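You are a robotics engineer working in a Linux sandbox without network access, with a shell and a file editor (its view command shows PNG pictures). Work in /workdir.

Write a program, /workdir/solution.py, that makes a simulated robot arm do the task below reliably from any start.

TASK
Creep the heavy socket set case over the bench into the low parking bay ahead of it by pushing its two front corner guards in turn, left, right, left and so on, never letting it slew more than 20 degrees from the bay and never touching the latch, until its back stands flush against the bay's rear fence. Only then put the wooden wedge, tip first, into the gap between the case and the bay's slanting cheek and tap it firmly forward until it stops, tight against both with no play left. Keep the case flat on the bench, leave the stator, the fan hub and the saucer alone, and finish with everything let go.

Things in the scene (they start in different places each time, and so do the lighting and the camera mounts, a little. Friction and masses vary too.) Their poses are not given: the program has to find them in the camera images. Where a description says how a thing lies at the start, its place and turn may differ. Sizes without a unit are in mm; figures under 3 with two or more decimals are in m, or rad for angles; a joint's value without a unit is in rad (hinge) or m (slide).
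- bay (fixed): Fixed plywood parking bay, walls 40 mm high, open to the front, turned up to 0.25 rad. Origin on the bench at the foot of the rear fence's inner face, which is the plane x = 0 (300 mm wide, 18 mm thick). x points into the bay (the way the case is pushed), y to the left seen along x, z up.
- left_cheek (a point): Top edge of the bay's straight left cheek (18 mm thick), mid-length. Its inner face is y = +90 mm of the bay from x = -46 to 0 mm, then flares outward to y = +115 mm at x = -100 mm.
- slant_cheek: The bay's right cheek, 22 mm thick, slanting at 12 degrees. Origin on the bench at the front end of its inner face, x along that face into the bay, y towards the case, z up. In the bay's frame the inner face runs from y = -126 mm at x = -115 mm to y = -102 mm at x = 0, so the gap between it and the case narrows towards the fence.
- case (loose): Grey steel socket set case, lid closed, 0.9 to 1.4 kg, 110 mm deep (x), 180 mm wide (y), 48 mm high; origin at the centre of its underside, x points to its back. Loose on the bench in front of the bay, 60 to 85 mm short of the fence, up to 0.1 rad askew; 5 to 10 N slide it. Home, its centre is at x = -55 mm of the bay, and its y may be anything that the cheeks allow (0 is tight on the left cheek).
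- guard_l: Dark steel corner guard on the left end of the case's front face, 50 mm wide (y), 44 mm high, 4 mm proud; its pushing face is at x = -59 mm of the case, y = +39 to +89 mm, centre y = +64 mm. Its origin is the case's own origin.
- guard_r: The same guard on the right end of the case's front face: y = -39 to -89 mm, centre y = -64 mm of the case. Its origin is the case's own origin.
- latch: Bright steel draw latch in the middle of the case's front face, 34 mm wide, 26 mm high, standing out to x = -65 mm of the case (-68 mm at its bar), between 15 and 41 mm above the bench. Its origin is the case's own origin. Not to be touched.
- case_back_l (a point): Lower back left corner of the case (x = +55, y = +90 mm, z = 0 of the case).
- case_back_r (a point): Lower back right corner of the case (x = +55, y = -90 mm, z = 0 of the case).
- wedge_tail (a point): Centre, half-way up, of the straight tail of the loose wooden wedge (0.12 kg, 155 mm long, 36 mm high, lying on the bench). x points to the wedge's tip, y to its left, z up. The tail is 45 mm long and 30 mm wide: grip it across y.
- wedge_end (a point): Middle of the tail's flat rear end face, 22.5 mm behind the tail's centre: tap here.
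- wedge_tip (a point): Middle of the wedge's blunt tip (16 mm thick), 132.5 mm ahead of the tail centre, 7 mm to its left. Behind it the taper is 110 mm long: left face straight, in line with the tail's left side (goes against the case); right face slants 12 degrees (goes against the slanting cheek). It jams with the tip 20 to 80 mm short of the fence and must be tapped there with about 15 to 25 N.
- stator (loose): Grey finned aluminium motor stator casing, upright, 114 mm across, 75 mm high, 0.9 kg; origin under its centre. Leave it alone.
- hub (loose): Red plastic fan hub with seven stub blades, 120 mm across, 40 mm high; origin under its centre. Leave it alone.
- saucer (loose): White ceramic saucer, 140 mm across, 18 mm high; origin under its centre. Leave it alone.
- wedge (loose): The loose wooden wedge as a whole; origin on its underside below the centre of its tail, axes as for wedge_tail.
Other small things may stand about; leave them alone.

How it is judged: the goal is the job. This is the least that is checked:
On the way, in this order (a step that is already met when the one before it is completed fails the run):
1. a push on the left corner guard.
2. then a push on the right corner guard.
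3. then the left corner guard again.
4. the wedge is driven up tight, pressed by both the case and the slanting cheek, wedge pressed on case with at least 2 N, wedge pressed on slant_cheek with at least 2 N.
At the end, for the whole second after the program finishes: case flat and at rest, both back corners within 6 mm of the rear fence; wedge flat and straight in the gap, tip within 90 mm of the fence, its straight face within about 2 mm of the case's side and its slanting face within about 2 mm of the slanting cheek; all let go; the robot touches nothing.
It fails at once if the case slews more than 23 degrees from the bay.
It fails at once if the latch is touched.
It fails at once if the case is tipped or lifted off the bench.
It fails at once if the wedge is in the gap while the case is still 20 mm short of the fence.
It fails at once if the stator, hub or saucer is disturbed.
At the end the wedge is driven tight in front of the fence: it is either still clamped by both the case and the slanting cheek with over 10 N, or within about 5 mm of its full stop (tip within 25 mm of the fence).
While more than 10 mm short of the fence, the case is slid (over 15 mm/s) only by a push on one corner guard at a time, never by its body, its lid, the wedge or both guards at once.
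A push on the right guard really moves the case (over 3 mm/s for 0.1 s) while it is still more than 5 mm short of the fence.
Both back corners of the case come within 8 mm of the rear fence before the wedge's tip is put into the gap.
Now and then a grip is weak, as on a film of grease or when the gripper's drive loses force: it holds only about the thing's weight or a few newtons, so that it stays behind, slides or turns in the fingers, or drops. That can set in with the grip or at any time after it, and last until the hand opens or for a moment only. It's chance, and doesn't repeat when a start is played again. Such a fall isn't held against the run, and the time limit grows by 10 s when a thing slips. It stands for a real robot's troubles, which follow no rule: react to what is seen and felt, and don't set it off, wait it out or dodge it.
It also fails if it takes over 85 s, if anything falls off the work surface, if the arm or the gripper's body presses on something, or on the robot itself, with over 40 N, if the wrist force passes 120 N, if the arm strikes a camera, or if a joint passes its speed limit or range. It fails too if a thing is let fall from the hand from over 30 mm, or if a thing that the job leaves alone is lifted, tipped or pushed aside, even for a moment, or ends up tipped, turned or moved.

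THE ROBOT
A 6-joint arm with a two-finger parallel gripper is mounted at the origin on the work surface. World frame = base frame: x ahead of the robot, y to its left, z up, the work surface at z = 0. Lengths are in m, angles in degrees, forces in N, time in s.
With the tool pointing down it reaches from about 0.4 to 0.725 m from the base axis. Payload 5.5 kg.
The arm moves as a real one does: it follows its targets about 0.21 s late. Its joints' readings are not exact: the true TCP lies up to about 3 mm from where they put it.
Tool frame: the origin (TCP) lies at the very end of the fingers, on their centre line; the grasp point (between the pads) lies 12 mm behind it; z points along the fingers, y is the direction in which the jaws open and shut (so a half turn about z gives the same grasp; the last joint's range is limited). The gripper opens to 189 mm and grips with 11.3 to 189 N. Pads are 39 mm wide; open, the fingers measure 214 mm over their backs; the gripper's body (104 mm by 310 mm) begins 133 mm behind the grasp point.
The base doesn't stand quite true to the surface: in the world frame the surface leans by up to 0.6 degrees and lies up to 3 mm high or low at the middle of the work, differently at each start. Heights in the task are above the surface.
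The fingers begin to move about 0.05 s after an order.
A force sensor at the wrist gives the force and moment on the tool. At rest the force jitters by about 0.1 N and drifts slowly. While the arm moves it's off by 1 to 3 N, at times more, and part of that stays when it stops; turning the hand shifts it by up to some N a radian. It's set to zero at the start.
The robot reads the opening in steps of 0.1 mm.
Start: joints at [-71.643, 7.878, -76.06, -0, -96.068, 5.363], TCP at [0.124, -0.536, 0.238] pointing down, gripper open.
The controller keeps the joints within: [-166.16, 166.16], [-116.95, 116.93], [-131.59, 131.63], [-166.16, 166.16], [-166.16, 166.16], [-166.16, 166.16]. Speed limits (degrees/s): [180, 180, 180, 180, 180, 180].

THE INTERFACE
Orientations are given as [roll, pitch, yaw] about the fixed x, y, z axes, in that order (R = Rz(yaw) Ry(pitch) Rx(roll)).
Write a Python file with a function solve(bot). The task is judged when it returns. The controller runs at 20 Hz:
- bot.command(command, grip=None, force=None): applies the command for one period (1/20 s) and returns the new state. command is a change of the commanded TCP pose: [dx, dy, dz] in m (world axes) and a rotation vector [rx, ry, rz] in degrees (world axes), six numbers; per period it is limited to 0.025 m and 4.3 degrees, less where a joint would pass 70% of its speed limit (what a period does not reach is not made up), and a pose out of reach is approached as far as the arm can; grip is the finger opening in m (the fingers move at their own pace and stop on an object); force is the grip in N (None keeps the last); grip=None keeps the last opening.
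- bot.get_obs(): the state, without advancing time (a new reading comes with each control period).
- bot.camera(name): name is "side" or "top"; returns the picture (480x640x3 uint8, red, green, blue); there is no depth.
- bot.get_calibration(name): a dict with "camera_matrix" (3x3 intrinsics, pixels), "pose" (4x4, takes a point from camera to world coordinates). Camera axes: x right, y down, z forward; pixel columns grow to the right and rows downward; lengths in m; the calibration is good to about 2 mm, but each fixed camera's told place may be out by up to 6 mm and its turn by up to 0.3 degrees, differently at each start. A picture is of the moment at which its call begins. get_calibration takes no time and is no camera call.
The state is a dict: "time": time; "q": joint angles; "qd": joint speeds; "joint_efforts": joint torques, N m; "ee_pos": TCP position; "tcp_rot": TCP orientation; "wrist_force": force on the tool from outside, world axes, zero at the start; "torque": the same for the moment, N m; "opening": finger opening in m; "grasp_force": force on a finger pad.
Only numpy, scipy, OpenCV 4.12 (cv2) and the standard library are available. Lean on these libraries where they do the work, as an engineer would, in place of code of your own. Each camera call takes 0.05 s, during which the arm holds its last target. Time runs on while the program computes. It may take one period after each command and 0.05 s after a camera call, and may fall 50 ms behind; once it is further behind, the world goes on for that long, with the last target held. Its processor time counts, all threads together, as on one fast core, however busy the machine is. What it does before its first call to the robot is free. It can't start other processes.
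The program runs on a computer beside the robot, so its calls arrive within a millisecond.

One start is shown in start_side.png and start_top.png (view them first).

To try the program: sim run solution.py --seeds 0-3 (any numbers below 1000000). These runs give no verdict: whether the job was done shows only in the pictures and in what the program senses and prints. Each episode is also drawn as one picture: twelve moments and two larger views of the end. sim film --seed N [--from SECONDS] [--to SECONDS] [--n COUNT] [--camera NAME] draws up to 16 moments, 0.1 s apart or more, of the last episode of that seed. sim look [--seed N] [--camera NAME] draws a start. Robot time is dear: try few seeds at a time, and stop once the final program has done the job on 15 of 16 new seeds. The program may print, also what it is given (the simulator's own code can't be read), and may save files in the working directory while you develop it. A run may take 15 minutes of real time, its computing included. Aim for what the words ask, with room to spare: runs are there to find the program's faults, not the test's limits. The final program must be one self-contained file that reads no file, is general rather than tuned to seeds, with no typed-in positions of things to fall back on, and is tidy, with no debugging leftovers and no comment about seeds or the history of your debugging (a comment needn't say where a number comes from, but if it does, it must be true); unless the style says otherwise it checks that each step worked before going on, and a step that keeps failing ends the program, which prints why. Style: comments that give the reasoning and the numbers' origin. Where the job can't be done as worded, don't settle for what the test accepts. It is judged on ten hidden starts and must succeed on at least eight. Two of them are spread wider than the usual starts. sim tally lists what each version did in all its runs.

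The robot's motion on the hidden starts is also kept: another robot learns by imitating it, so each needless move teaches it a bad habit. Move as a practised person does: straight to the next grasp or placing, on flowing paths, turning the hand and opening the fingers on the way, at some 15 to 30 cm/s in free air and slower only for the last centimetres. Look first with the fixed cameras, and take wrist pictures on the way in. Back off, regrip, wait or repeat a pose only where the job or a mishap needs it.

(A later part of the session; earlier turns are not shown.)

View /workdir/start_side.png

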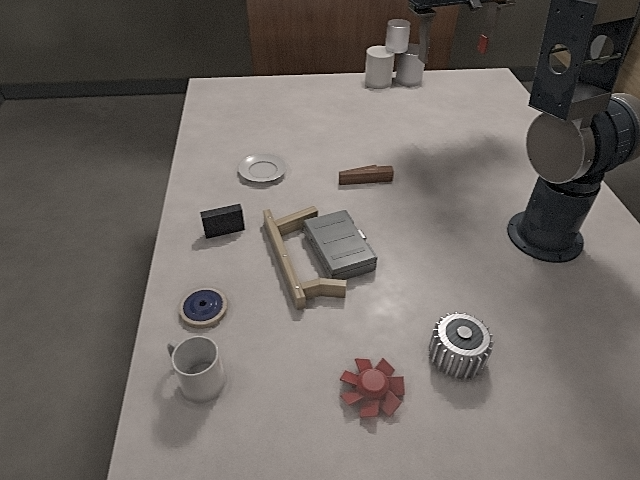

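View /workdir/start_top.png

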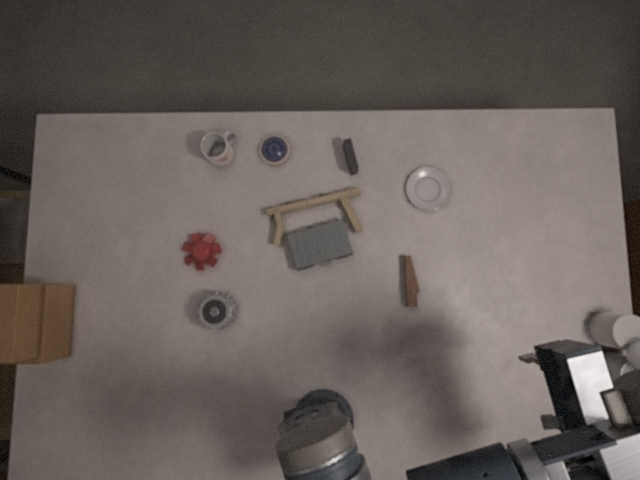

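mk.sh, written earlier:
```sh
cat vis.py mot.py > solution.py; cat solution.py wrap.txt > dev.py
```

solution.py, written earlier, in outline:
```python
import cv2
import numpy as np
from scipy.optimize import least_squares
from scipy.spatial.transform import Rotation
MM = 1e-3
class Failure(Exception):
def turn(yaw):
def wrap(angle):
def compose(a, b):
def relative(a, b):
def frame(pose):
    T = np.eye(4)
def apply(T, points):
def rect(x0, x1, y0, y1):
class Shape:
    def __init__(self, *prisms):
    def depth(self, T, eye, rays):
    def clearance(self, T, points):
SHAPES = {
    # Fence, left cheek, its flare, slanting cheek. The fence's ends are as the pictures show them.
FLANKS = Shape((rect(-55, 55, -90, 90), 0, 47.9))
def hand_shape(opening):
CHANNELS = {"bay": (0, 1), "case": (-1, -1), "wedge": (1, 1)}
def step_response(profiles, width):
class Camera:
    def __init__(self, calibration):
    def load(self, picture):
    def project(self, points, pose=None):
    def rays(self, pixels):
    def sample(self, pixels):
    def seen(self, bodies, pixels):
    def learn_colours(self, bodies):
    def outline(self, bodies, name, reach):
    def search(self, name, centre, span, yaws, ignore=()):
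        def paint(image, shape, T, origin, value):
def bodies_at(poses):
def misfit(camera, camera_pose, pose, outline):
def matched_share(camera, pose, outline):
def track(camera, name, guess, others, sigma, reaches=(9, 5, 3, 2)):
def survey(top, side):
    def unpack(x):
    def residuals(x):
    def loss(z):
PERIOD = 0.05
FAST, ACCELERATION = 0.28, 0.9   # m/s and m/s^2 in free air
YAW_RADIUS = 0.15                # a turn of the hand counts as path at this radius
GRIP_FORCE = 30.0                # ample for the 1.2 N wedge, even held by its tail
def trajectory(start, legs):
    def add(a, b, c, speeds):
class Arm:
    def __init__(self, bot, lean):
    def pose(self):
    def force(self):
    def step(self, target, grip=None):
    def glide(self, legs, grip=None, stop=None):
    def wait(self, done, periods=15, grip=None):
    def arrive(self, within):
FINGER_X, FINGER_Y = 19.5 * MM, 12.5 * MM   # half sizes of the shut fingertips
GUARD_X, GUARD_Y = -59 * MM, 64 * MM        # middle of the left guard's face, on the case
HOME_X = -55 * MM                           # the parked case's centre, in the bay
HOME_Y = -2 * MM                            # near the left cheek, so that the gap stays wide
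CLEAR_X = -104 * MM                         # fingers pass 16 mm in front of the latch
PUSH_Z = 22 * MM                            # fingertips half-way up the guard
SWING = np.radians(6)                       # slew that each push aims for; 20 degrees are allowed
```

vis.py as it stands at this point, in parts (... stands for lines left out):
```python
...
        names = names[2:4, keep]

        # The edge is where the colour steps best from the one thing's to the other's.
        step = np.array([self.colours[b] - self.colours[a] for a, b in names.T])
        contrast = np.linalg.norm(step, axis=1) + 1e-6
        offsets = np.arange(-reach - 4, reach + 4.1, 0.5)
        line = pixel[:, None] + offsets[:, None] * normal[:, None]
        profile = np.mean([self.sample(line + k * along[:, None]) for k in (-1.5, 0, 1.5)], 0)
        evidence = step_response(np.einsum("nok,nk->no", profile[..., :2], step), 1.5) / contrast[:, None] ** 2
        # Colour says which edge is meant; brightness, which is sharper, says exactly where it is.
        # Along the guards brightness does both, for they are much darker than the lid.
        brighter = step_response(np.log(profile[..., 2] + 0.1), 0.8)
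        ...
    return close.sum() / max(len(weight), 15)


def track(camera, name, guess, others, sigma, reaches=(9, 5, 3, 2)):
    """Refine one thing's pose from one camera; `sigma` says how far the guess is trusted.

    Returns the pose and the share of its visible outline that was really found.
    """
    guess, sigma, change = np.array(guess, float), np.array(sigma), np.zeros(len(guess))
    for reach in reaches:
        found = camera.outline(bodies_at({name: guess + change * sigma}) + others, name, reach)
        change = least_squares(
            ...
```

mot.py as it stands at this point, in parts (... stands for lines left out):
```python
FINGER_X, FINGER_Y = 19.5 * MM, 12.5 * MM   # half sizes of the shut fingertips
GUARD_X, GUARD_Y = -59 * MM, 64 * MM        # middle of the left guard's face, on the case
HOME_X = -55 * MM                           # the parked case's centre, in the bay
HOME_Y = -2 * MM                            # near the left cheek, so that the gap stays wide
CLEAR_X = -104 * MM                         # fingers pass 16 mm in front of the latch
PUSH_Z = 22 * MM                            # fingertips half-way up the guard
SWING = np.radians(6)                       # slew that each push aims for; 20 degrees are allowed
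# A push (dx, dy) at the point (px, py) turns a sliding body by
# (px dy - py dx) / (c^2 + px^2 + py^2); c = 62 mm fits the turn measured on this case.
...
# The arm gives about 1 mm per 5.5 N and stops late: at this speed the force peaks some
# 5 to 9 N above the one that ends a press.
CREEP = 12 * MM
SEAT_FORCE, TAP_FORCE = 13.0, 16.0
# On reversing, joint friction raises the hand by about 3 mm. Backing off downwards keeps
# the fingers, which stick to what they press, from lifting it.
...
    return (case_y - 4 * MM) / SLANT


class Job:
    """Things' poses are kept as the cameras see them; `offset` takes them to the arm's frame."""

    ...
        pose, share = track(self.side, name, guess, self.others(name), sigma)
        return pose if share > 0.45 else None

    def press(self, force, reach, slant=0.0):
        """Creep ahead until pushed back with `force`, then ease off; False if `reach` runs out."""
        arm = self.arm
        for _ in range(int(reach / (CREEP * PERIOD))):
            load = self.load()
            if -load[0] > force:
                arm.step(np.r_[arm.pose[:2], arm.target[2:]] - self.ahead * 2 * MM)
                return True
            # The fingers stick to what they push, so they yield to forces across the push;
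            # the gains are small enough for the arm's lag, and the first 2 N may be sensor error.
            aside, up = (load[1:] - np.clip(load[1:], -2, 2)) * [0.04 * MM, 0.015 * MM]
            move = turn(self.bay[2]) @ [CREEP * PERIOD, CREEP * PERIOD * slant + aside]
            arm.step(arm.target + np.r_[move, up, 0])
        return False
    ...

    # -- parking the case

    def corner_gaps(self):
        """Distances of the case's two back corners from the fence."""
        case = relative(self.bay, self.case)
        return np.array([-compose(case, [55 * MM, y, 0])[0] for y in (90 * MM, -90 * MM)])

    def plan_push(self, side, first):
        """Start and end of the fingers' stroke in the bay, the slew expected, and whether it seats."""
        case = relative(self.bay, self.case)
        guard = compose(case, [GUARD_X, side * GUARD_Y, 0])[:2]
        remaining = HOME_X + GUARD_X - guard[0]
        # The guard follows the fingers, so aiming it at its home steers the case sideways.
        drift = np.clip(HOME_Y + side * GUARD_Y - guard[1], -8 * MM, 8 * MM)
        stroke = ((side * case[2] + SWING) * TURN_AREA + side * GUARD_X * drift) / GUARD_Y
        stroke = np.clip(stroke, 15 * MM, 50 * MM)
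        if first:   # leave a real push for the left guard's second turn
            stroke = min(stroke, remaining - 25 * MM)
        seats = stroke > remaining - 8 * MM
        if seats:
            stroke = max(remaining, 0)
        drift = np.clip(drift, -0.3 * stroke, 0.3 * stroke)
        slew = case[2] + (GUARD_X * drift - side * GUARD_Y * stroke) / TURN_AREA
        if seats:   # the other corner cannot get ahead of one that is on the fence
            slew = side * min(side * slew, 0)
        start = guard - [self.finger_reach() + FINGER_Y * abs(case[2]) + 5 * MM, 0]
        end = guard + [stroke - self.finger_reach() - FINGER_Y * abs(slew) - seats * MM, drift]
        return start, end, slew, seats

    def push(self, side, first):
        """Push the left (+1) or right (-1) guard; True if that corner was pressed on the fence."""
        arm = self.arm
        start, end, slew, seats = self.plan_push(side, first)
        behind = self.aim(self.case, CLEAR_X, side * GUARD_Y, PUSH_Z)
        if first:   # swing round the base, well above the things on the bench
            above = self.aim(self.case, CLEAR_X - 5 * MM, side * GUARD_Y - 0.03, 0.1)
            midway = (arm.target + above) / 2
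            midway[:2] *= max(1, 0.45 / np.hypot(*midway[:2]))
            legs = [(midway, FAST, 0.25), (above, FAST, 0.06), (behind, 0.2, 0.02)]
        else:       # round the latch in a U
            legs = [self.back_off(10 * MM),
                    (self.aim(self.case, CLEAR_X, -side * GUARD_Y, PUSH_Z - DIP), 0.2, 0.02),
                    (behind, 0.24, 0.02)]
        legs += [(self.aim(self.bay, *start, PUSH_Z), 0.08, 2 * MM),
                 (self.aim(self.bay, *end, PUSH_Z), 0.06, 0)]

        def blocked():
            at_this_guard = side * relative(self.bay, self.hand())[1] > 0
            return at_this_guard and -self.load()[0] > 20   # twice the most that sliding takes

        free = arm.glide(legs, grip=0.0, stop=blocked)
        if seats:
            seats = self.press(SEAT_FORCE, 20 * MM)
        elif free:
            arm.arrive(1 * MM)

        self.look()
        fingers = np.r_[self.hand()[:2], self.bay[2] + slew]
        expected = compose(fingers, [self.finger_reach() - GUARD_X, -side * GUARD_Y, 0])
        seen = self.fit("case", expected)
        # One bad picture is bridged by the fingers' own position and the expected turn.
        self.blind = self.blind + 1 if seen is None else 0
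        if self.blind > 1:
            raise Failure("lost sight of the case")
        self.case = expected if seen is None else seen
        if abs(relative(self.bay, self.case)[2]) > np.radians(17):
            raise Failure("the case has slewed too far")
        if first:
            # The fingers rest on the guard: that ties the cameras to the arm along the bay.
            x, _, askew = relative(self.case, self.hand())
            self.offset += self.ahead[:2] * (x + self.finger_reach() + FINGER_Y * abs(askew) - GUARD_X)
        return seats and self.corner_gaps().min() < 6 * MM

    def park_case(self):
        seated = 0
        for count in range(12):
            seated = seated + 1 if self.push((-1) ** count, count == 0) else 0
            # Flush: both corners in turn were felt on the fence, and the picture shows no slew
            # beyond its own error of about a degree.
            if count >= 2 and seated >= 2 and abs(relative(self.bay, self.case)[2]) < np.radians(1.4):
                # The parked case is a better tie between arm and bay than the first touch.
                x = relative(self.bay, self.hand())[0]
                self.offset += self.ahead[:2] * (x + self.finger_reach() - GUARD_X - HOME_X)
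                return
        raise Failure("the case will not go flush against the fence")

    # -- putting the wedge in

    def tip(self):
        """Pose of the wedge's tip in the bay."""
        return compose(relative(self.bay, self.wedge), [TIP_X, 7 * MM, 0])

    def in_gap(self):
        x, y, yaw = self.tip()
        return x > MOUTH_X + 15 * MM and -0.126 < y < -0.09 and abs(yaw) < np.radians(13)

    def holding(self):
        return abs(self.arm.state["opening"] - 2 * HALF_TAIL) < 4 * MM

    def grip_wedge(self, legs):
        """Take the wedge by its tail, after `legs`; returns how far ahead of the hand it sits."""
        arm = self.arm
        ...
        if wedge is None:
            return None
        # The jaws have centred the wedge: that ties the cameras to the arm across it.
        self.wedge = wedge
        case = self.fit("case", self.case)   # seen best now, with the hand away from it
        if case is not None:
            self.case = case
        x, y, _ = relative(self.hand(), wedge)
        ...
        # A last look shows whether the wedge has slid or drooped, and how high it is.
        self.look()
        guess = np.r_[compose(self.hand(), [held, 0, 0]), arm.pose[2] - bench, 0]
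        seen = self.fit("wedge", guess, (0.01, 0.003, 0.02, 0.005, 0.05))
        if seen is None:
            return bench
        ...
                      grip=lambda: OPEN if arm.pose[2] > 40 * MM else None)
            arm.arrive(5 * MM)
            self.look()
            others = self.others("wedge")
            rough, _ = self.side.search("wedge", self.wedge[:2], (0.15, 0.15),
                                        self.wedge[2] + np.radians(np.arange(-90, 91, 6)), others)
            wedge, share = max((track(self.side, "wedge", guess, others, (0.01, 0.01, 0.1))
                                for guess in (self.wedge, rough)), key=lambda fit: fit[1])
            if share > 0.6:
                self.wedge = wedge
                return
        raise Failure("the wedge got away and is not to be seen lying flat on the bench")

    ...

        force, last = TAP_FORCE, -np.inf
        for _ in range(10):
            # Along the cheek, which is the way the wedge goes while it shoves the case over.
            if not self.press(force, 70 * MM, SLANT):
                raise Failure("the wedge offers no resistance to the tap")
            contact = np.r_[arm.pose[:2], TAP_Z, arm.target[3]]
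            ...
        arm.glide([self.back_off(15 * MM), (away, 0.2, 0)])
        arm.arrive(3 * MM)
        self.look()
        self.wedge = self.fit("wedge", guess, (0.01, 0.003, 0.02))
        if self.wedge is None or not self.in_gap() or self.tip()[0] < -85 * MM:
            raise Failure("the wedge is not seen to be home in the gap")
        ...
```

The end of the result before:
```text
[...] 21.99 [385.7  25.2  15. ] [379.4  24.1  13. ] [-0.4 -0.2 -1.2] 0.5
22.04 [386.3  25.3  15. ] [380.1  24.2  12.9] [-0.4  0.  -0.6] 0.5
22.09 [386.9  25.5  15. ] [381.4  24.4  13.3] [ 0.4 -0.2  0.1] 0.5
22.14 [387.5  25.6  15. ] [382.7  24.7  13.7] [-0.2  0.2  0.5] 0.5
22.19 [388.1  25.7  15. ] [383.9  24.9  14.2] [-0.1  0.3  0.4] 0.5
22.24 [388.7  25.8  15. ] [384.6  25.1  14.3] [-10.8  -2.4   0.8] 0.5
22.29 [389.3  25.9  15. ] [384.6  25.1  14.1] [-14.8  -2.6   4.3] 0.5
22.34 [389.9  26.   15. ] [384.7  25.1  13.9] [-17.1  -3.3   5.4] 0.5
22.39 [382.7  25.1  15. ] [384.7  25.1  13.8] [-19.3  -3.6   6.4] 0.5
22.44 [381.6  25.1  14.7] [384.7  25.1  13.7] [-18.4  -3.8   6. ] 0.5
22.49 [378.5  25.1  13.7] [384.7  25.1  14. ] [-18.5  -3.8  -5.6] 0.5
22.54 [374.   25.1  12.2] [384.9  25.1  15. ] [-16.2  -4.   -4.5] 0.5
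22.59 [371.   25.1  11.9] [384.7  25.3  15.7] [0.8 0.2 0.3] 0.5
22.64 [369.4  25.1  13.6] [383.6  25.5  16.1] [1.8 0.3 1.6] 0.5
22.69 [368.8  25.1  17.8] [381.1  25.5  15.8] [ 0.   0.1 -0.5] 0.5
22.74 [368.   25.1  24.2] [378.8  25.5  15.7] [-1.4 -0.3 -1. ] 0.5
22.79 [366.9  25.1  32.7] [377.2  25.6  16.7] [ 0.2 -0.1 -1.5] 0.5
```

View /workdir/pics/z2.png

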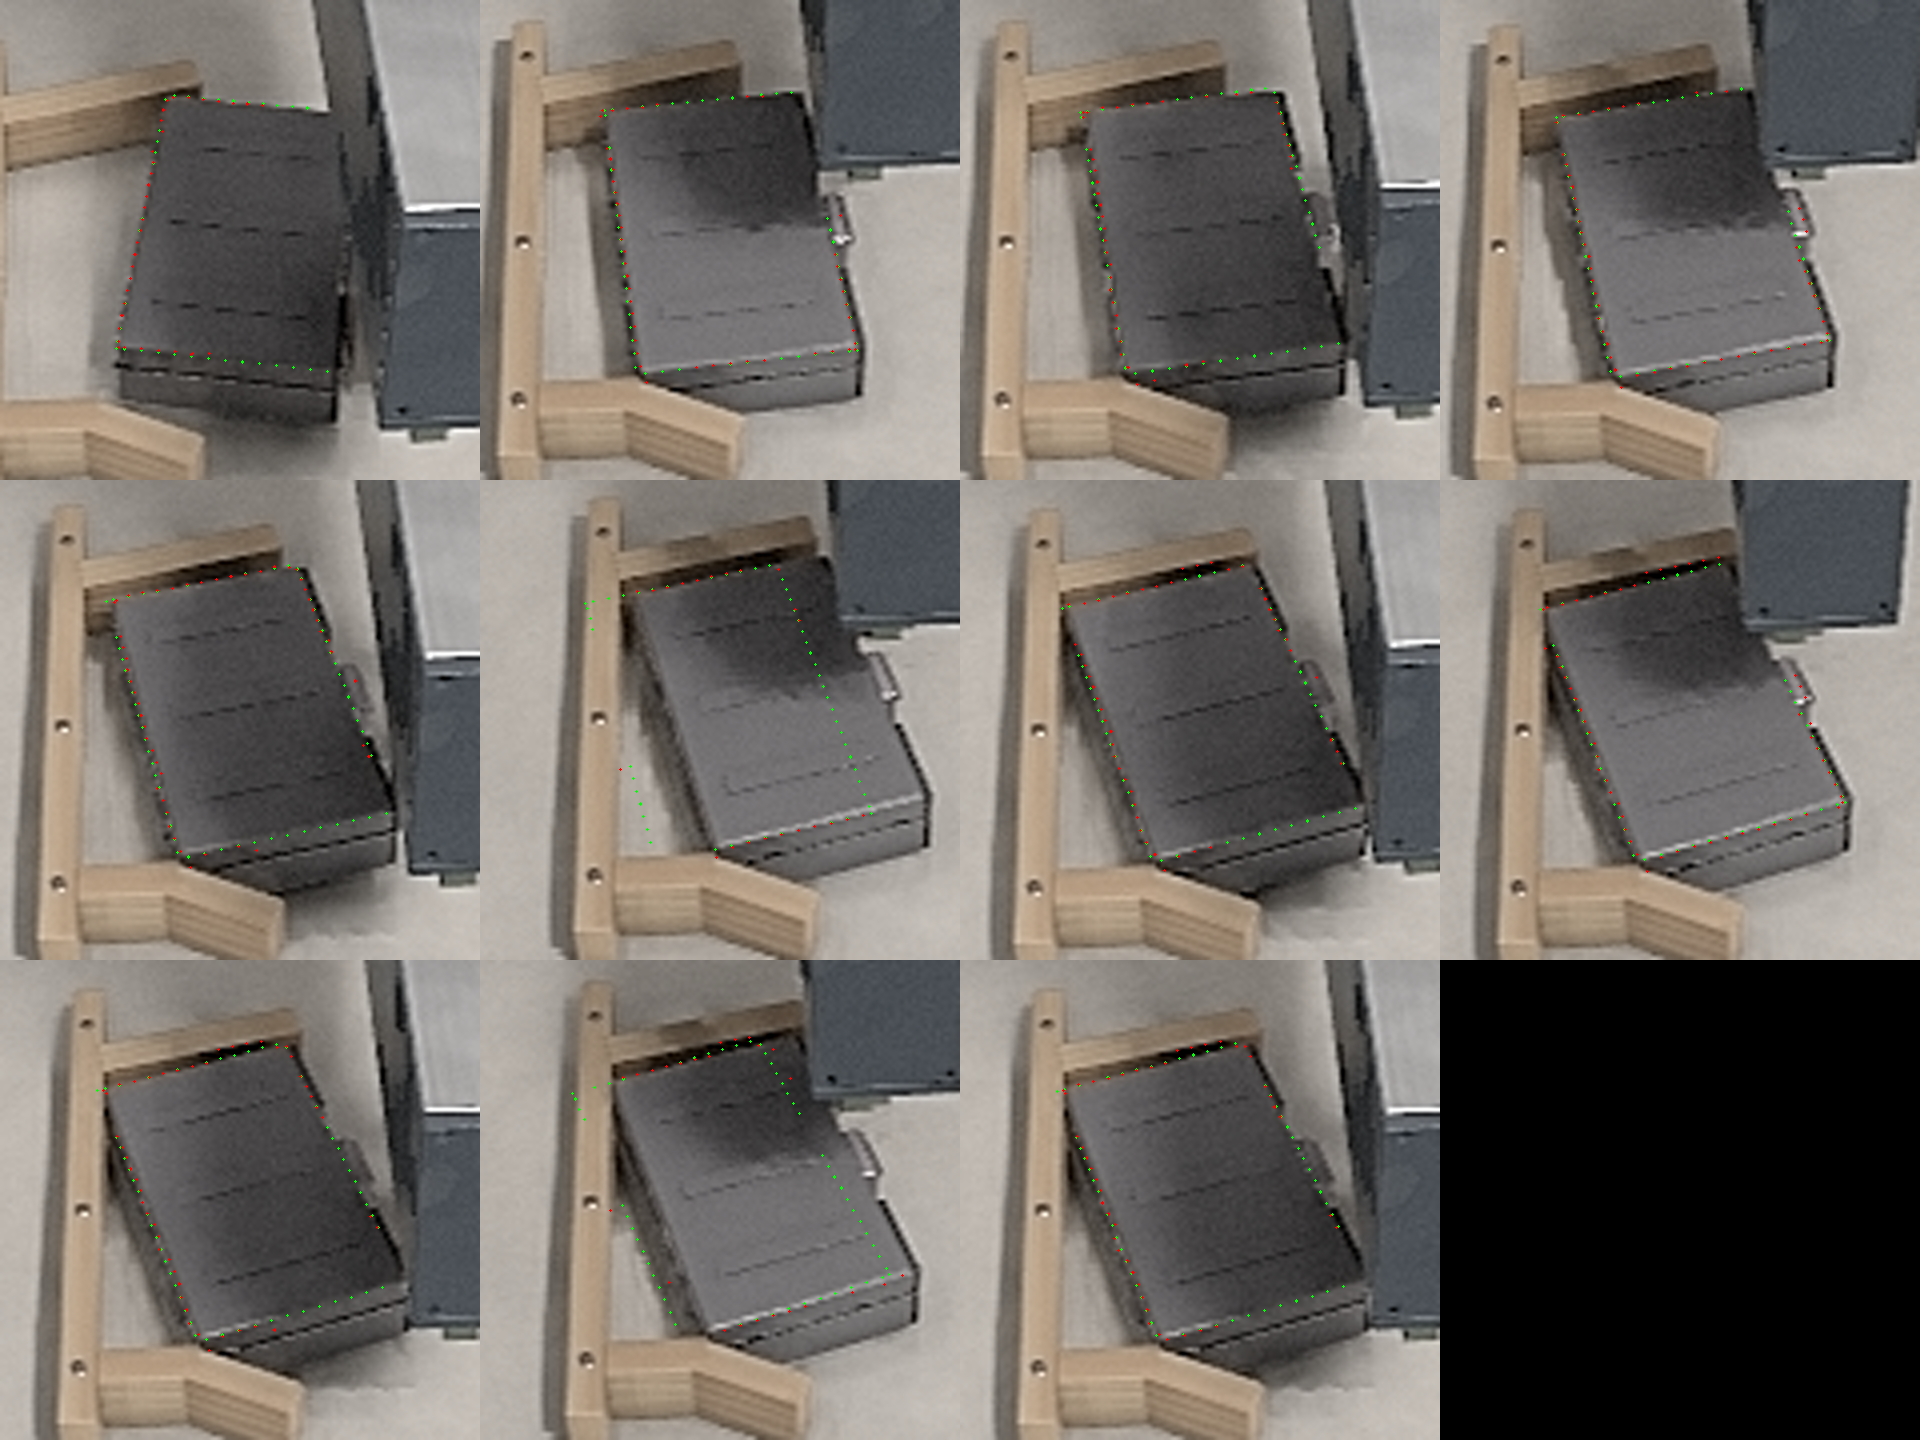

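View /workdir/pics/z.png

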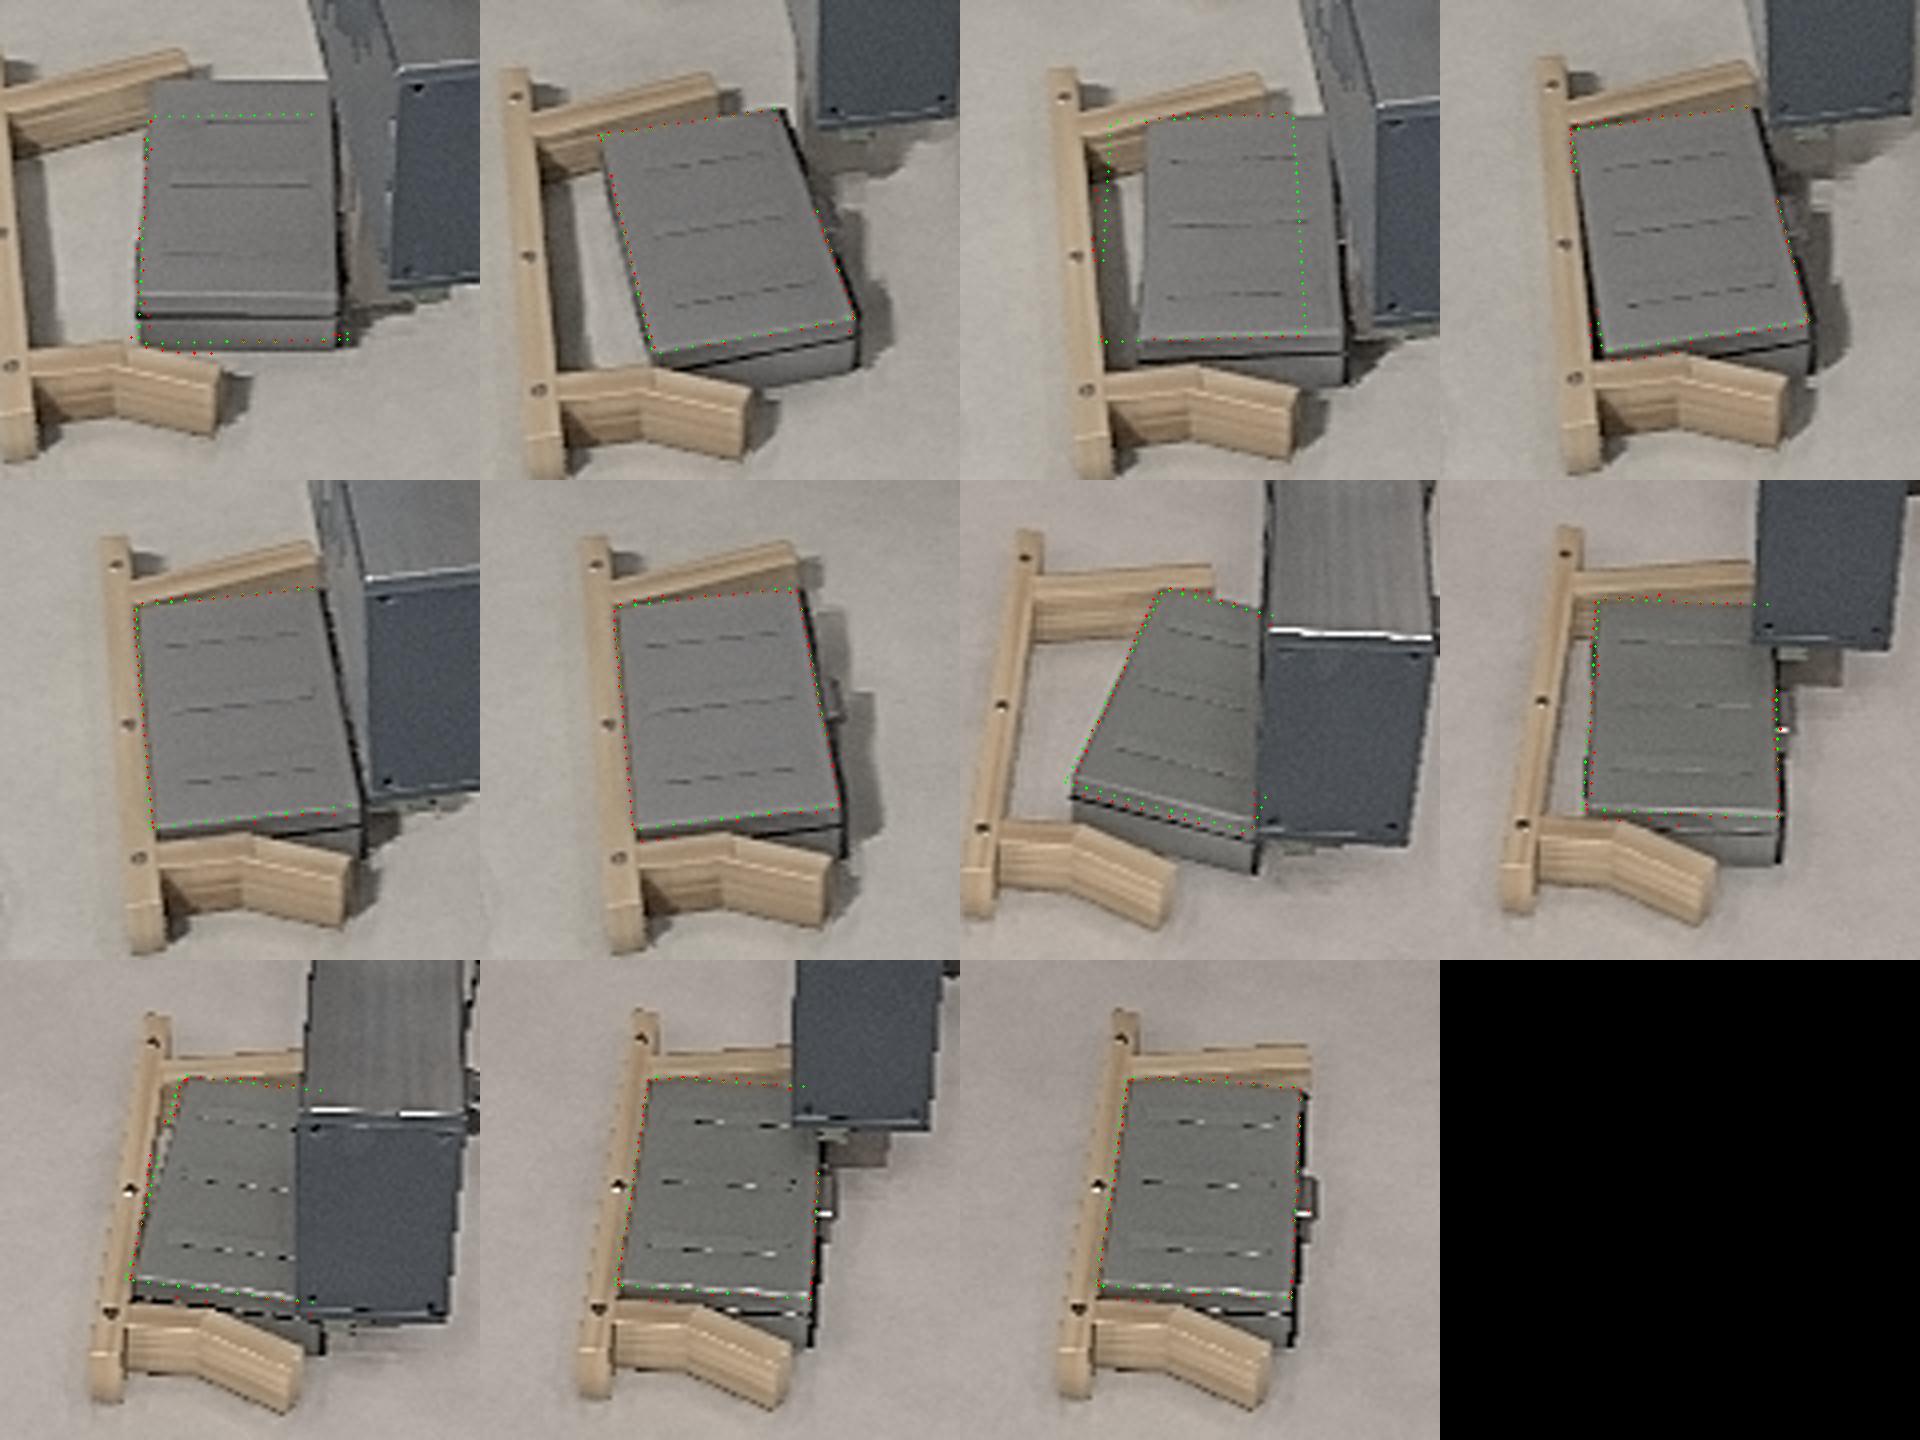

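```bash
cd /workdir; python3 - <<'E'
s=open('vis.py').read()
a='''        evidence = step_response(np.einsum("nok,nk->no", profile[..., :2], step), 1.5) / contrast[:, None] ** 2
'''
assert a in s
s=s.replace(a,'''        share = np.einsum("nok,nk->no", profile[..., :2] - first[:, None], step) / contrast[:, None] ** 2
        evidence = step_response(np.clip(share, -0.6, 1.6), 1.5)   # a third, stronger colour must not win
''')
s=s.replace('''        step = np.array([self.colours[b] - self.colours[a] for a, b in names.T])
''','''        first, second = (np.array([self.colours[n] for n in row]) for row in names)
        step = second - first
''')
s=s.replace("reaches=(9, 5, 3, 2)):","reaches=(6, 4, 2)):")
s=s.replace("def track(camera, name, guess, others, sigma, reaches=(6, 4, 2)):","def track(camera, name, guess, others, sigma):").replace("for reach in reaches:","for reach in (6, 4, 2):")
open('vis.py','w').write(s)

m=open('mot.py').read()
def rep(a,b):
    global m
    assert m.count(a)==1,a
    m=m.replace(a,b)
def between(a,b,new):
    global m
    i=m.index(a);j=m.index(b,i);m=m[:i]+new+m[j:]
between("    def fit(","    def press(",'''    def fit(self, name, *guesses, sigma=(0.01, 0.01, 0.1), enough=0.45):
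        """A thing's pose in the last picture, or None if it is near none of the guesses."""
        others = self.others(name)
        pose, share = max((track(self.side, name, guess, others, sigma) for guess in guesses),
                          key=lambda result: result[1])
        return pose if share > enough else None

    def ease_off(self):
        """Take back the targets that the arm has not reached, before they build up force."""
        self.arm.step(np.r_[self.arm.pose[:2], self.arm.target[2:]] - self.ahead * 2 * MM)

''')
rep("                arm.step(np.r_[arm.pose[:2], arm.target[2:]] - self.ahead * 2 * MM)\n","                self.ease_off()\n")
rep('guess, (0.01, 0.003, 0.02, 0.005, 0.05))','guess, sigma=(0.01, 0.003, 0.02, 0.005, 0.05))')
rep('guess, (0.01, 0.003, 0.02))','guess, sigma=(0.01, 0.003, 0.02))')
between('            others = self.others("wedge")\n',"                self.wedge = wedge\n                return\n        raise Failure(\"the wedge got",'''            yaws = self.wedge[2] + np.radians(np.arange(-90, 91, 6))
            rough, _ = self.side.search("wedge", self.wedge[:2], (0.15, 0.15), yaws, self.others("wedge"))
            wedge = self.fit("wedge", self.wedge, rough, enough=0.6)
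            if wedge is not None:
''')
between("    def corner_gaps","    # -- putting the wedge in",'''    def corner_gaps(self):
        """Distances of the case's left and right back corners from the fence."""
        return -back_corners(relative(self.bay, self.case))[:, 0]

    def stroke(self, side, start, end, came_from):
        """Go to the guard and move the fingers from start to end; False if the case jams."""
        arm = self.arm
        behind = self.aim(self.case, CLEAR_X, side * GUARD_Y, PUSH_Z)
        if came_from is None:   # swing round the base, well above the things on the bench
            above = self.aim(self.case, CLEAR_X - 5 * MM, side * GUARD_Y - 0.03, 0.1)
            midway = (arm.target + above) / 2
            midway[:2] *= max(1, 0.45 / np.hypot(*midway[:2]))
            legs = [(midway, FAST, 0.25), (above, FAST, 0.06), (behind, 0.2, 0.02)]
        elif came_from != side:   # round the latch in a U
            legs = [self.back_off(10 * MM),
                    (self.aim(self.case, CLEAR_X, -side * GUARD_Y, PUSH_Z - DIP), 0.2, 0.02),
                    (behind, 0.24, 0.02)]
        else:
            arm.glide([self.back_off(8 * MM)])
            arm.arrive(3 * MM)
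            legs = []
        legs += [(self.aim(self.bay, start[0] - 5 * MM, start[1], PUSH_Z), 0.08, 2 * MM),
                 (self.aim(self.bay, *start, PUSH_Z), 0.06, 2 * MM),
                 (self.aim(self.bay, *end, PUSH_Z), 0.06, 0)]

        def jammed():
            at_this_guard = side * relative(self.bay, self.hand())[1] > 0
            return at_this_guard and np.linalg.norm(self.load()[:2]) > SEAT_FORCE

        return arm.glide(legs, grip=0.0, stop=jammed)

    def push(self, side, came_from, first, snagged):
        """Push the left (+1) or right (-1) guard: "moved", "missed", "seated" or "snagged"."""
        before = relative(self.bay, self.case)
        guard = compose(before, [GUARD_X, side * GUARD_Y, 0])[:2]
        move, slew, seats = plan_push(before, side, first, snagged)
        # On a slewed case the fingers touch with a corner, a little sooner.
        start = guard - [self.finger_reach() + FINGER_Y * abs(before[2]), 0]
        end = guard + move - [self.finger_reach() + FINGER_Y * abs(slew) + seats * MM, 0]
        free = self.stroke(side, start, end, came_from)
        if seats:
            free = not self.press(SEAT_FORCE, 20 * MM)
        elif free:
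            self.arm.arrive(1 * MM)
            free = np.linalg.norm(self.load()[:2]) < SEAT_FORCE
        if not (free or seats):
            self.ease_off()

        self.look()
        guesses = [compose(np.r_[self.hand()[:2], self.bay[2] + slew + error],
                           [self.finger_reach() - GUARD_X, -side * GUARD_Y, 0])
                   for error in np.radians([0, -4, 4])]
        seen = self.fit("case", *guesses)
        # One bad picture is bridged by the fingers' own position and the expected turn.
        self.blind = self.blind + 1 if seen is None else 0
        if self.blind > 1:
            raise Failure("lost sight of the case")
        self.case = guesses[0] if seen is None else seen
        case = relative(self.bay, self.case)
        if abs(case[2]) > np.radians(19):
            raise Failure("the case has slewed too far")

        if not free:
            left_x, left_y = back_corners(case)[0]
            if left_x < KNEE_X and left_y > 87 * MM:
                return "snagged"
            return "seated" if seats and self.corner_gaps().min() < 6 * MM else "moved"
        if first and compose(case, [GUARD_X, GUARD_Y, 0])[0] < guard[0] + 4 * MM:
            self.offset += self.ahead[:2] * 8 * MM
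            return "missed"
        # The fingers rest on the guard: that ties the cameras to the arm along the bay.
        x, _, askew = relative(self.case, self.hand())
        error = x + self.finger_reach() + FINGER_Y * abs(askew) - GUARD_X
        self.offset += self.ahead[:2] * error * (1 if first else 0.5)
        return "moved"

    def park_case(self):
        side, came_from, results = 1, None, []
        for _ in range(14):
            result = self.push(side, came_from, first=not results, snagged=results[-1:] == ["snagged"])
            came_from = side
            if result == "missed":
                continue
            results.append(result)
            # Flush: both corners in turn were felt on the fence, and the picture shows no slew
            # beyond its own error of about a degree.
            if (len(results) >= 3 and results[-2:] == ["seated"] * 2
                    and abs(relative(self.bay, self.case)[2]) < np.radians(1.4)):
                # The parked case is the best tie between the arm and the bay.
                x = relative(self.bay, self.hand())[0]
                self.offset += self.ahead[:2] * (x + self.finger_reach() - GUARD_X - HOME_X)
                return
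            if results[-4:].count("snagged") >= 3:
                raise Failure("the case keeps snagging on the left cheek")
            side = -1 if result == "snagged" else -side
        raise Failure("the case will not go flush against the fence")

''')
rep('''class Job:''','''def back_corners(case):
    """The case's left and right back corners, from its pose in the bay."""
    return np.array([compose(case, [55 * MM, y, 0])[:2] for y in (90 * MM, -90 * MM)])


def plan_push(case, side, first, snagged):
    """Choose a guard's move in the bay; also gives the slew to expect, and whether it seats.

    The rubber-faced fingers take the guard along with them, so a slanting stroke steers.
    """
    def slew_after(dx, dy):
        return case[2] + (GUARD_X * dy - side * GUARD_Y * dx) / TURN_AREA

    if snagged:   # dragging the right guard outward draws the left back corner back by 9 mm
        return np.array([6 * MM, -12 * MM]), slew_after(6 * MM, -12 * MM), False

    guard = compose(case, [GUARD_X, side * GUARD_Y, 0])
    remaining = max(HOME_X + GUARD_X - guard[0], 0)
    dx, slope = np.meshgrid(np.arange(15, 51) * MM, np.linspace(-0.35, 0.35, 15))
    if first:   # leave a real push for the left guard's second turn
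        dx = np.minimum(dx, remaining - 25 * MM)
    seats = dx > remaining - 8 * MM
    dx = np.where(seats, remaining, dx)
    dy = dx * slope
    slew = slew_after(dx, dy)
    # The other corner cannot get ahead of one that is on the fence.
    slew = np.where(seats, side * np.minimum(side * slew, 0), slew)

    def moved(x, y):
        x, y = x - GUARD_X, y - side * GUARD_Y
        return (guard[0] + dx + x * np.cos(slew) - y * np.sin(slew),
                guard[1] + dy + x * np.sin(slew) + y * np.cos(slew))

    # Long strokes are good; much slew, rubbing on a cheek and ending far from home are bad.
    # The left back corner can catch on the knee of the left cheek, so it passes 6 mm wide.
    left_limit = 84 * MM if back_corners(case)[0, 0] < KNEE_X else 89 * MM
    left_y, (right_x, right_y) = moved(55 * MM, 90 * MM)[1], moved(55 * MM, -90 * MM)
    rubbing = np.maximum(left_y - left_limit, 0) + np.maximum(SLANT * right_x - 100 * MM - right_y, 0)
    cost = (-dx + 10 * rubbing + 0.5 * np.maximum(-side * slew - SWING, 0)
            + 0.7 * np.abs(moved(0, 0)[1] - HOME_Y))
    best = np.unravel_index(cost.argmin(), cost.shape)
    return np.array([dx[best], dy[best]]), slew[best], bool(seats[best])


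class Job:''')
rep("The rubber-faced fingers take","The fingers take")
rep("HOME_Y = -2 * MM ","HOME_Y = -3 * MM ")
rep("SWING = np.radians(6)                       # slew that each push aims for; 20 degrees are allowed","KNEE_X = -40 * MM                           # 6 mm past the bend in the left cheek\nSWING = np.radians(7)                       # slew that a push may cause; 20 degrees are allowed")
rep("SEAT_FORCE, TAP_FORCE = 13.0, 16.0","SEAT_FORCE, TAP_FORCE = 13.0, 14.0   # both above the 10 N that may be needed to slide the case")
rep("CREEP * PERIOD, CREEP * PERIOD * slant","CREEP * PERIOD, CREEP * PERIOD * slant")
rep("self.press(force, 70 * MM, SLANT)","self.press(force, 70 * MM, SLANT / 2)")
rep("# Along the cheek, which is the way the wedge goes while it shoves the case over.","# Between straight ahead and along the cheek, where the wedge goes to shove the case over.")
open('mot.py','w').write(m)
w=open('wrap.txt').read()
w=w.replace("_sh[:] = sh, F(p - g)","_sh[:] = sh, F(p - g)")
w+='''
_pp = plan_push
def plan_push(*a):
    r = _pp(*a); print("     plan", F(r[0]), "%.1f" % np.degrees(r[1]), r[2]); return r
'''
open('wrap.txt','w').write(w)
E
sh mk.sh; python3 rp.py data/r_16175915141.pkl data/r_16176079600.pkl data/r_16175846585.pkl data/r_15951081879.pkl data/r_15951082113.pkl| cut -c1-140;  OMP_NUM_THREADS=1 python3 t.py | cut -c1-100 | head -24
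cat > pl.py <<'E'
from solution import *
for x0 in(-.105,-.115,-.128,-.14,-.15):
  for y0,t0 in((-.005,.1),(-.012,-.1),(-.008,0),(0.0,-.13),(-.016,.14)):
    c=np.array([x0,y0,t0]);side=1;o=[];ns=0
    for i in range(12):
        m,s,seat=plan_push(c,side,i==0,False);g=compose(c,[GUARD_X,side*GUARD_Y,0])[:2]+m
        c=compose(np.r_[g,s],[-GUARD_X,-side*GUARD_Y,0]);b=back_corners(c)
        o.append("%.0f,%.0f>%.0f°[%.0f %.0f]%s"%(*m*1e3,np.degrees(s),*b[0]*1e3,'S'*seat));side=-side;ns+=seat
        if ns>1:break
    print(x0,y0,t0,*o,round(c[1]*1e3))
E
python3 pl.py
```

```text
data/r_16175915141.pkl [-138.3  -10.4   -4.9]
  4.8 [-199.1   62.3   -0. ] ([-131.4, -13.1, -11.1], 0.78) ([-130.3, -14.3, -9.9], 0.49) ([-131.4, -12.6, -11.2], 0.8)
  7.5 [-173.4  -69.1   -0. ] ([-97.8, -1.1, 4.2], 0.8) ([-97.7, -1.1, 4.2], 0.8) ([-97.8, -1.1, 4.2], 0.8)
  9.1 [-184.1   58.8    0.1] ([-96.6, -2.9, 7.0], 0.66) ([-97.1, -2.4, 5.4], 0.57) ([-96.5, -2.6, 6.9], 0.66)
  11.3 [-161.4  -76.6   -0.1] ([-90.2, -4.6, 8.5], 0.85) ([-90.2, -4.6, 8.5], 0.85) ([-90.2, -4.6, 8.5], 0.85)
  12.9 [-181.9   50.1    0.1] ([-86.5, -6.1, 11.8], 0.74) ([-88.2, -7.6, 9.9], 0.35) ([-86.4, -6.4, 11.7], 0.7)
  14.6 [-150.3  -82.9   -0.1] ([-81.9, -6.7, 11.8], 0.65) ([-73.0, -3.9, 10.1], 0.35) ([-64.1, -3.0, 1.1], 0.39)
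  16.2 [-179.2   40.9    0. ] ([-79.7, -8.7, 15.2], 0.66) ([-84.1, -18.7, 8.5], 0.22) ([-79.5, -8.4, 15.1], 0.71)
  17.9 [-141.9  -87.3    0. ] ([-59.8, -18.9, 3.4], 0.29) ([-73.9, -9.3, 15.1], 0.24) ([-59.5, -18.7, 2.5], 0.29)
  19.5 [-177.1   34.    -0. ] ([-76.3, -16.1, 15.3], 0.42) ([-78.6, -19.6, 12.3], 0.23) ([-90.1, -18.6, 4.9], 0.21)
  21.1 [-141.5  -89.2    0. ] ([-64.8, -16.9, 9.4], 0.24) ([-60.5, -18.1, 5.1], 0.29) ([-60.1, -19.0, 3.9], 0.26)
  22.7 [-177.2   34.6    0. ] ([-89.7, -18.3, 4.4], 0.24) ([-78.3, -18.2, 12.2], 0.26) ([-78.3, -18.6, 12.7], 0.24)
data/r_16176079600.pkl [-139.1   -9.3   -3.8]
  4.4 [-201.1   62.1   -0. ] ([-129.5, -5.0, -8.0], 0.71) ([-129.8, -5.6, -8.2], 0.73) ([-129.5, -5.5, -7.9], 0.69)
  6.8 [-179.  -66.   -0.] ([-102.2, -2.8, 3.9], 0.98) ([-102.2, -2.8, 3.9], 0.98) ([-102.3, -2.8, 3.9], 0.98)
  9.0 [-160.7   62.4    0.1] ([-85.0, -7.7, -6.9], 0.81) ([-84.8, -7.7, -6.7], 0.71) ([-85.3, -7.6, -6.8], 0.81)
  11.2 [-138.7  -65.9    0. ] ([-59.7, -1.8, 2.1], 0.99) ([-59.6, -1.8, 2.1], 0.98) ([-59.7, -1.8, 2.0], 0.99)
  13.0 [-137.9   61.6   -0.1] ([-55.9, -2.7, -0.9], 0.96) ([-55.9, -2.9, -0.8], 0.96) ([-56.0, -2.8, -1.0], 0.96)
  16.2 [-220.3 -341.2   17.5] ([-55.9, -2.2, 0.0], 0.97) ([-55.9, -2.3, 0.0], 0.97) ([-55.9, -2.2, -0.0], 0.97)
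data/r_16175846585.pkl [-123.8   -8.1   -4.5]
  4.4 [-185.1   61.8   -0. ] ([-111.2, -7.2, -15.0], 0.75) ([-112.1, -9.1, -12.8], 0.59) ([-111.3, -7.8, -14.9], 0.66)
  7.0 [-161.3  -65.5   -0. ] ([-75.6, -1.9, 2.3], 0.82) ([-75.5, -1.9, 2.4], 0.82) ([-75.6, -1.9, 2.3], 0.83)
  8.9 [-145.2   62.    -0. ] ([-60.2, -6.7, -4.2], 0.76) ([-59.6, -6.6, -4.0], 0.74) ([-60.3, -6.6, -4.2], 0.78)
  10.7 [-143.3  -66.2    0.1] ([-54.8, -3.8, -0.2], 0.93) ([-54.7, -3.8, -0.1], 0.93) ([-54.7, -3.7, -0.1], 0.92)
  13.6 [ -80.6 -387.6   -1.1] ([-54.1, -4.0, 0.6], 0.94) ([-54.1, -4.1, 0.7], 0.94) ([-54.1, -4.0, 0.6], 0.94)
data/r_15951081879.pkl [-129.7   -9.7   -0.8]
  4.8 [-196.    59.6   -0. ] ([-120.9, -12.9, -6.3], 0.59) ([-120.9, -12.9, -6.4], 0.58) ([-120.9, -12.4, -6.3], 0.58)
  7.2 [-168.7  -66.3   -0. ] ([-89.2, -0.9, 1.6], 0.87) ([-89.2, -0.9, 1.7], 0.87) ([-89.2, -0.8, 1.6], 0.87)
  9.3 [-150.7   61.8   -0. ] ([-75.6, -7.8, -4.2], 0.76) ([-75.6, -7.9, -4.2], 0.77) ([-75.7, -7.9, -4.1], 0.78)
  11.7 [-135.   -66.3    0. ] ([-55.9, -1.1, 1.5], 0.9) ([-55.9, -1.1, 1.5], 0.93) ([-55.9, -1.1, 1.5], 0.9)
  13.8 [-133.8   62.3    0.1] ([-49.9, -3.9, -1.7], 0.84) ([-50.8, -3.8, -0.9], 0.84) ([-50.7, -3.8, -1.0], 0.86)
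  17.6 [-374.5 -450.8    1.1] ([-51.9, -3.6, -0.0], 0.94) ([-51.9, -3.6, 0.0], 0.95) ([-51.9, -3.6, 0.0], 0.95)
data/r_15951082113.pkl [-119.1   -6.3    2.7]
  4.3 [-183.1   60.8   -0. ] ([-108.7, -9.5, -5.6], 0.81) ([-108.7, -9.5, -5.6], 0.81) ([-108.8, -9.5, -5.6], 0.81)
  6.7 [-158.8  -66.4    0. ] ([-79.9, -0.7, 1.6], 0.96) ([-79.9, -0.6, 1.6], 0.96) ([-80.0, -0.7, 1.6], 0.96)
  8.8 [-138.3   61.3   -0. ] ([-60.7, -9.1, -3.9], 0.77) ([-60.6, -9.2, -4.0], 0.77) ([-60.8, -9.1, -4.0], 0.79)
  10.8 [-136.3  -66.5    0.1] ([-55.0, -3.9, -0.4], 0.98) ([-55.0, -4.1, -0.4], 0.98) ([-55.0, -3.9, -0.5], 0.98)
  13.3 [-173.8 -255.8   -2. ] ([-54.6, -5.5, -0.1], 0.95) ([-54.6, -5.5, -0.0], 0.95) ([-54.6, -5.5, -0.1], 0.95)
  [646.6 -76.5 -13.9] [-119.1   -6.3    2.7] [-165.2 -256.1   -2. ] 0.21
      [-0.1  0.1 -0.2] 0.94 0.01      [ 0.1 -0.3  0.2] 0.91 0.009      [ 0.1 -0.4  0.1] 0.89 0.009  
  [704.6  55.4   2.1] [-139.1   -9.4   -3.7] [-209.3 -338.8   17.5] 0.2
      [-0.7 -0.9 -0.4] 0.95 0.009      [0.4 1.1 0.2] 0.92 0.009      [0.4 1.1 0.2] 0.92 0.01      [0
  [603.5   9.3 -12. ] [-123.8   -8.1   -4.6] [ -64.9 -387.4   -1.1] 0.2
      [-0.3 -0.8 -0.1] 0.89 0.009      [0.2 1.1 0.1] 0.84 0.009      [0.2 1.  0.1] 0.84 0.009      [
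  [581.8 230.4  12.7] [-129.7   -9.7   -0.8] [-365.  -450.4    1. ] 0.2
      [-0.5 -0.6  0.2] 0.73 0.01      [ 0.2  0.2 -0.1] 0.95 0.009      [ 0.2  0.2 -0.1] 0.95 0.01   
  [651.1 -20.3 -11.9] [-125.   -10.4   -3.8] [-119.8 -285.7    8.6] 0.21
      [-0.4 -0.1 -0.2] 0.99 0.01      [0.4 0.2 0.2] 0.98 0.009      [0.3 0.1 0.2] 0.99 0.01      [0.
  [597.9 205.7  -7.9] [-132.    -7.5    4.1] [ -77.6 -532.2    1.5] 0.24
      [-0.  -1.2 -0.2] 0.96 0.01      [0.1 0.5 0.1] 1.0 0.01      [0.1 0.6 0.1] 1.0 0.01      [0.1 0
  [652.2  41.4  -3.5] [-114.6   -9.5   -1.9] [-228.9 -282.5   28.3] 0.2
      [ 0.4 -0.6 -0.1] 0.89 0.009      [-0.2  0.2  0. ] 0.85 0.009      [-0.2  0.2  0. ] 0.85 0.009 
  [655.1 161.8  -6.1] [-138.3  -10.6   -4.9] [-166.2 -415.4   23.3] 0.2
      [-0.5 -0.3  0.3] 0.82 0.01      [0.1 0.6 0. ] 0.82 0.01      [0.1 0.6 0. ] 0.84 0.01      [ 0.
  [683.7 102.6   8.3] [-116.3  -11.    -1.6] [-416.3 -404.4  -28.6] 0.21
      [ 0.4  0.1 -0.4] 0.85 0.009      [-0.2 -0.1  0.1] 0.65 0.009      [-0.1 -0.1  0.1] 0.66 0.009 
  [629.  -40.5 -13.3] [-135.2   -5.7   -4.2] [-227.6 -346.7    0.8] 0.19
      [-0.6  0.1 -0.6] 0.88 0.01      [ 0.1 -0.   0.1] 0.97 0.011      [0.1 0.  0.1] 0.97 0.013     
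  [713.9  13.6   8.2] [-121.3   -5.6    4.7] [-431.6 -319.2  -43.9] 0.19
      [-0.3 -0.6 -0.1] 0.94 0.01      [0.7 0.8 0.3] 0.96 0.01      [0.7 0.8 0.3] 0.96 0.01      [0.5
  [648.3  45.7 -10.1] [-126.5  -12.4    4.1] [-222.7 -395.2  -13.4] 0.2
      [-0.2 -0.4  0.1] 0.86 0.009      [ 0.   0.2 -0. ] 0.94 0.009      [0.  0.2 0. ] 0.94 0.009    
-0.105 -0.005 0.1 31,9>-7°[-23 74] 29,-10>5°[-26 89] 24,8>-5°[2 77]S 10,0>-0°[0 87]S -3
-0.105 -0.012 -0.1 15,4>-12°[-25 64] 45,-14>7°[-28 89] 24,9>-4°[1 77]S 8,3>-0°[0 87]S -3
-0.105 -0.008 0 20,2>-7°[-28 70] 35,-9>7°[-30 89] 17,6>-0°[-9 80] 10,3>2°[-5 88]S 4,1>0°[0 86]S -4
-0.105 0.0 -0.13 15,-5>-11°[-23 70] 33,-12>3°[-26 89] 24,9>-7°[2 77]S 16,-5>-0°[0 87]S -3
-0.105 -0.016 0.14 19,7>-0°[-39 72] 25,5>6°[-33 89] 20,7>-2°[-8 79] 13,2>2°[-5 88]S 4,1>0°[0 86]S -4
-0.115 -0.005 0.1 36,4>-7°[-28 69] 36,-7>7°[-28 89] 16,6>0°[-9 81] 9,3>2°[-5 87]S 4,1>0°[0 85]S -5
-0.115 -0.012 -0.1 15,1>-11°[-35 63] 44,-9>6°[-35 89] 23,8>-4°[-7 78] 17,0>2°[-5 89]S 4,1>0°[0 87]S -3
-0.115 -0.008 0 22,0>-7°[-36 68] 37,-7>7°[-36 88] 24,8>-3°[-7 77] 15,3>1°[-2 88]S 2,1>0°[0 87]S -3
-0.115 0.0 -0.13 15,-5>-11°[-33 70] 33,-12>3°[-36 89] 26,7>-7°[-6 75] 24,-6>2°[-7 89]S 6,2>0°[0 86]S -4
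-0.115 -0.016 0.14 23,8>-2°[-45 70] 25,-3>7°[-44 84] 17,6>-0°[-23 75] 23,0>7°[-20 89]S 16,6>0°[0 80]S -10
-0.128 -0.005 0.1 38,2>-7°[-39 67] 38,-6>7°[-38 88] 26,9>-4°[-6 76] 17,2>1°[-2 88]S 2,1>0°[0 87]S -3
-0.128 -0.012 -0.1 15,-3>-10°[-49 61] 40,-10>6°[-50 84] 22,8>-3°[-23 73] 23,2>4°[-18 89] 16,6>-3°[1 80]S 8,-1>-0°[0 87]S -3
-0.128 -0.008 0 24,-2>-7°[-47 66] 34,-8>6°[-49 84] 21,7>-2°[-23 74] 21,4>3°[-17 89] 15,5>-3°[1 81]S 8,-1>-0°[0 87]S -3
-0.128 0.0 -0.13 15,-5>-11°[-46 70] 22,-7>-2°[-46 84] 20,-4>-7°[-25 69] 34,-7>6°[-25 89] 22,8>-3°[1 78]S 7,2>-0°[0 87]S -3
-0.128 -0.016 0.14 30,10>-5°[-50 66] 32,-5>7°[-49 84] 21,7>-2°[-24 74] 20,6>3°[-16 89] 15,5>-4°[1 82]S 8,-2>-0°[0 87]S -3
-0.14 -0.005 0.1 39,0>-7°[-50 65] 35,-9>7°[-52 84] 22,8>-2°[-25 73] 23,3>4°[-19 89] 17,6>-3°[1 80]S 7,0>-0°[0 87]S -3
-0.14 -0.012 -0.1 15,-5>-9°[-61 60] 41,-8>7°[-61 84] 28,10>-5°[-27 70] 32,-3>6°[-25 89] 22,8>-3°[1 78]S 8,2>-0°[0 87]S -3
-0.14 -0.008 0 26,-5>-7°[-57 63] 36,-5>6°[-56 84] 26,9>-5°[-25 71] 28,-1>5°[-22 88] 19,7>-3°[1 79]S 8,1>-0°[0 87]S -3
-0.14 0.0 -0.13 15,-5>-11°[-58 70] 22,-7>-2°[-58 84] 22,-7>-7°[-35 67] 38,-6>7°[-34 89] 22,8>-2°[-7 78] 13,3>1°[-3 88]S 2,1>0°[0 87]S -3
-0.14 -0.016 0.14 35,12>-7°[-56 64] 36,-7>7°[-57 84] 24,8>-3°[-28 72] 28,-1>6°[-25 89] 22,8>-3°[1 78]S 7,3>-0°[0 87]S -3
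-0.15 -0.005 0.1 41,-2>-7°[-58 63] 36,-5>6°[-57 84] 26,9>-5°[-26 71] 29,-1>5°[-23 89] 20,7>-4°[1 79]S 8,1>-0°[0 87]S -3
-0.15 -0.012 -0.1 15,-5>-9°[-71 60] 41,-8>7°[-71 84] 32,11>-7°[-33 68] 36,-5>6°[-32 89] 28,10>-6°[2 75]S 13,-1>-0°[0 87]S -3
-0.15 -0.008 0 28,-7>-7°[-65 61] 38,-4>6°[-62 84] 29,10>-6°[-28 70] 34,-5>7°[-27 89] 23,8>-3°[1 78]S 8,2>-0°[0 87]S -3
-0.15 0.0 -0.13 15,-5>-11°[-68 70] 22,-7>-2°[-68 84] 23,-7>-7°[-44 66] 34,-10>7°[-47 84] 20,7>-2°[-23 74] 18,6>2°[-15 88] 14,5>-4°[1 81]S 8,-2>-0°[0 87]S -3
-0.15 -0.016 0.14 37,9>-7°[-64 61] 38,-4>7°[-62 84] 28,10>-5°[-28 70] 33,-5>7°[-28 89] 15,5>1°[-9 81] 8,3>2°[-6 87]S 5,2>0°[0 85]S -5
```

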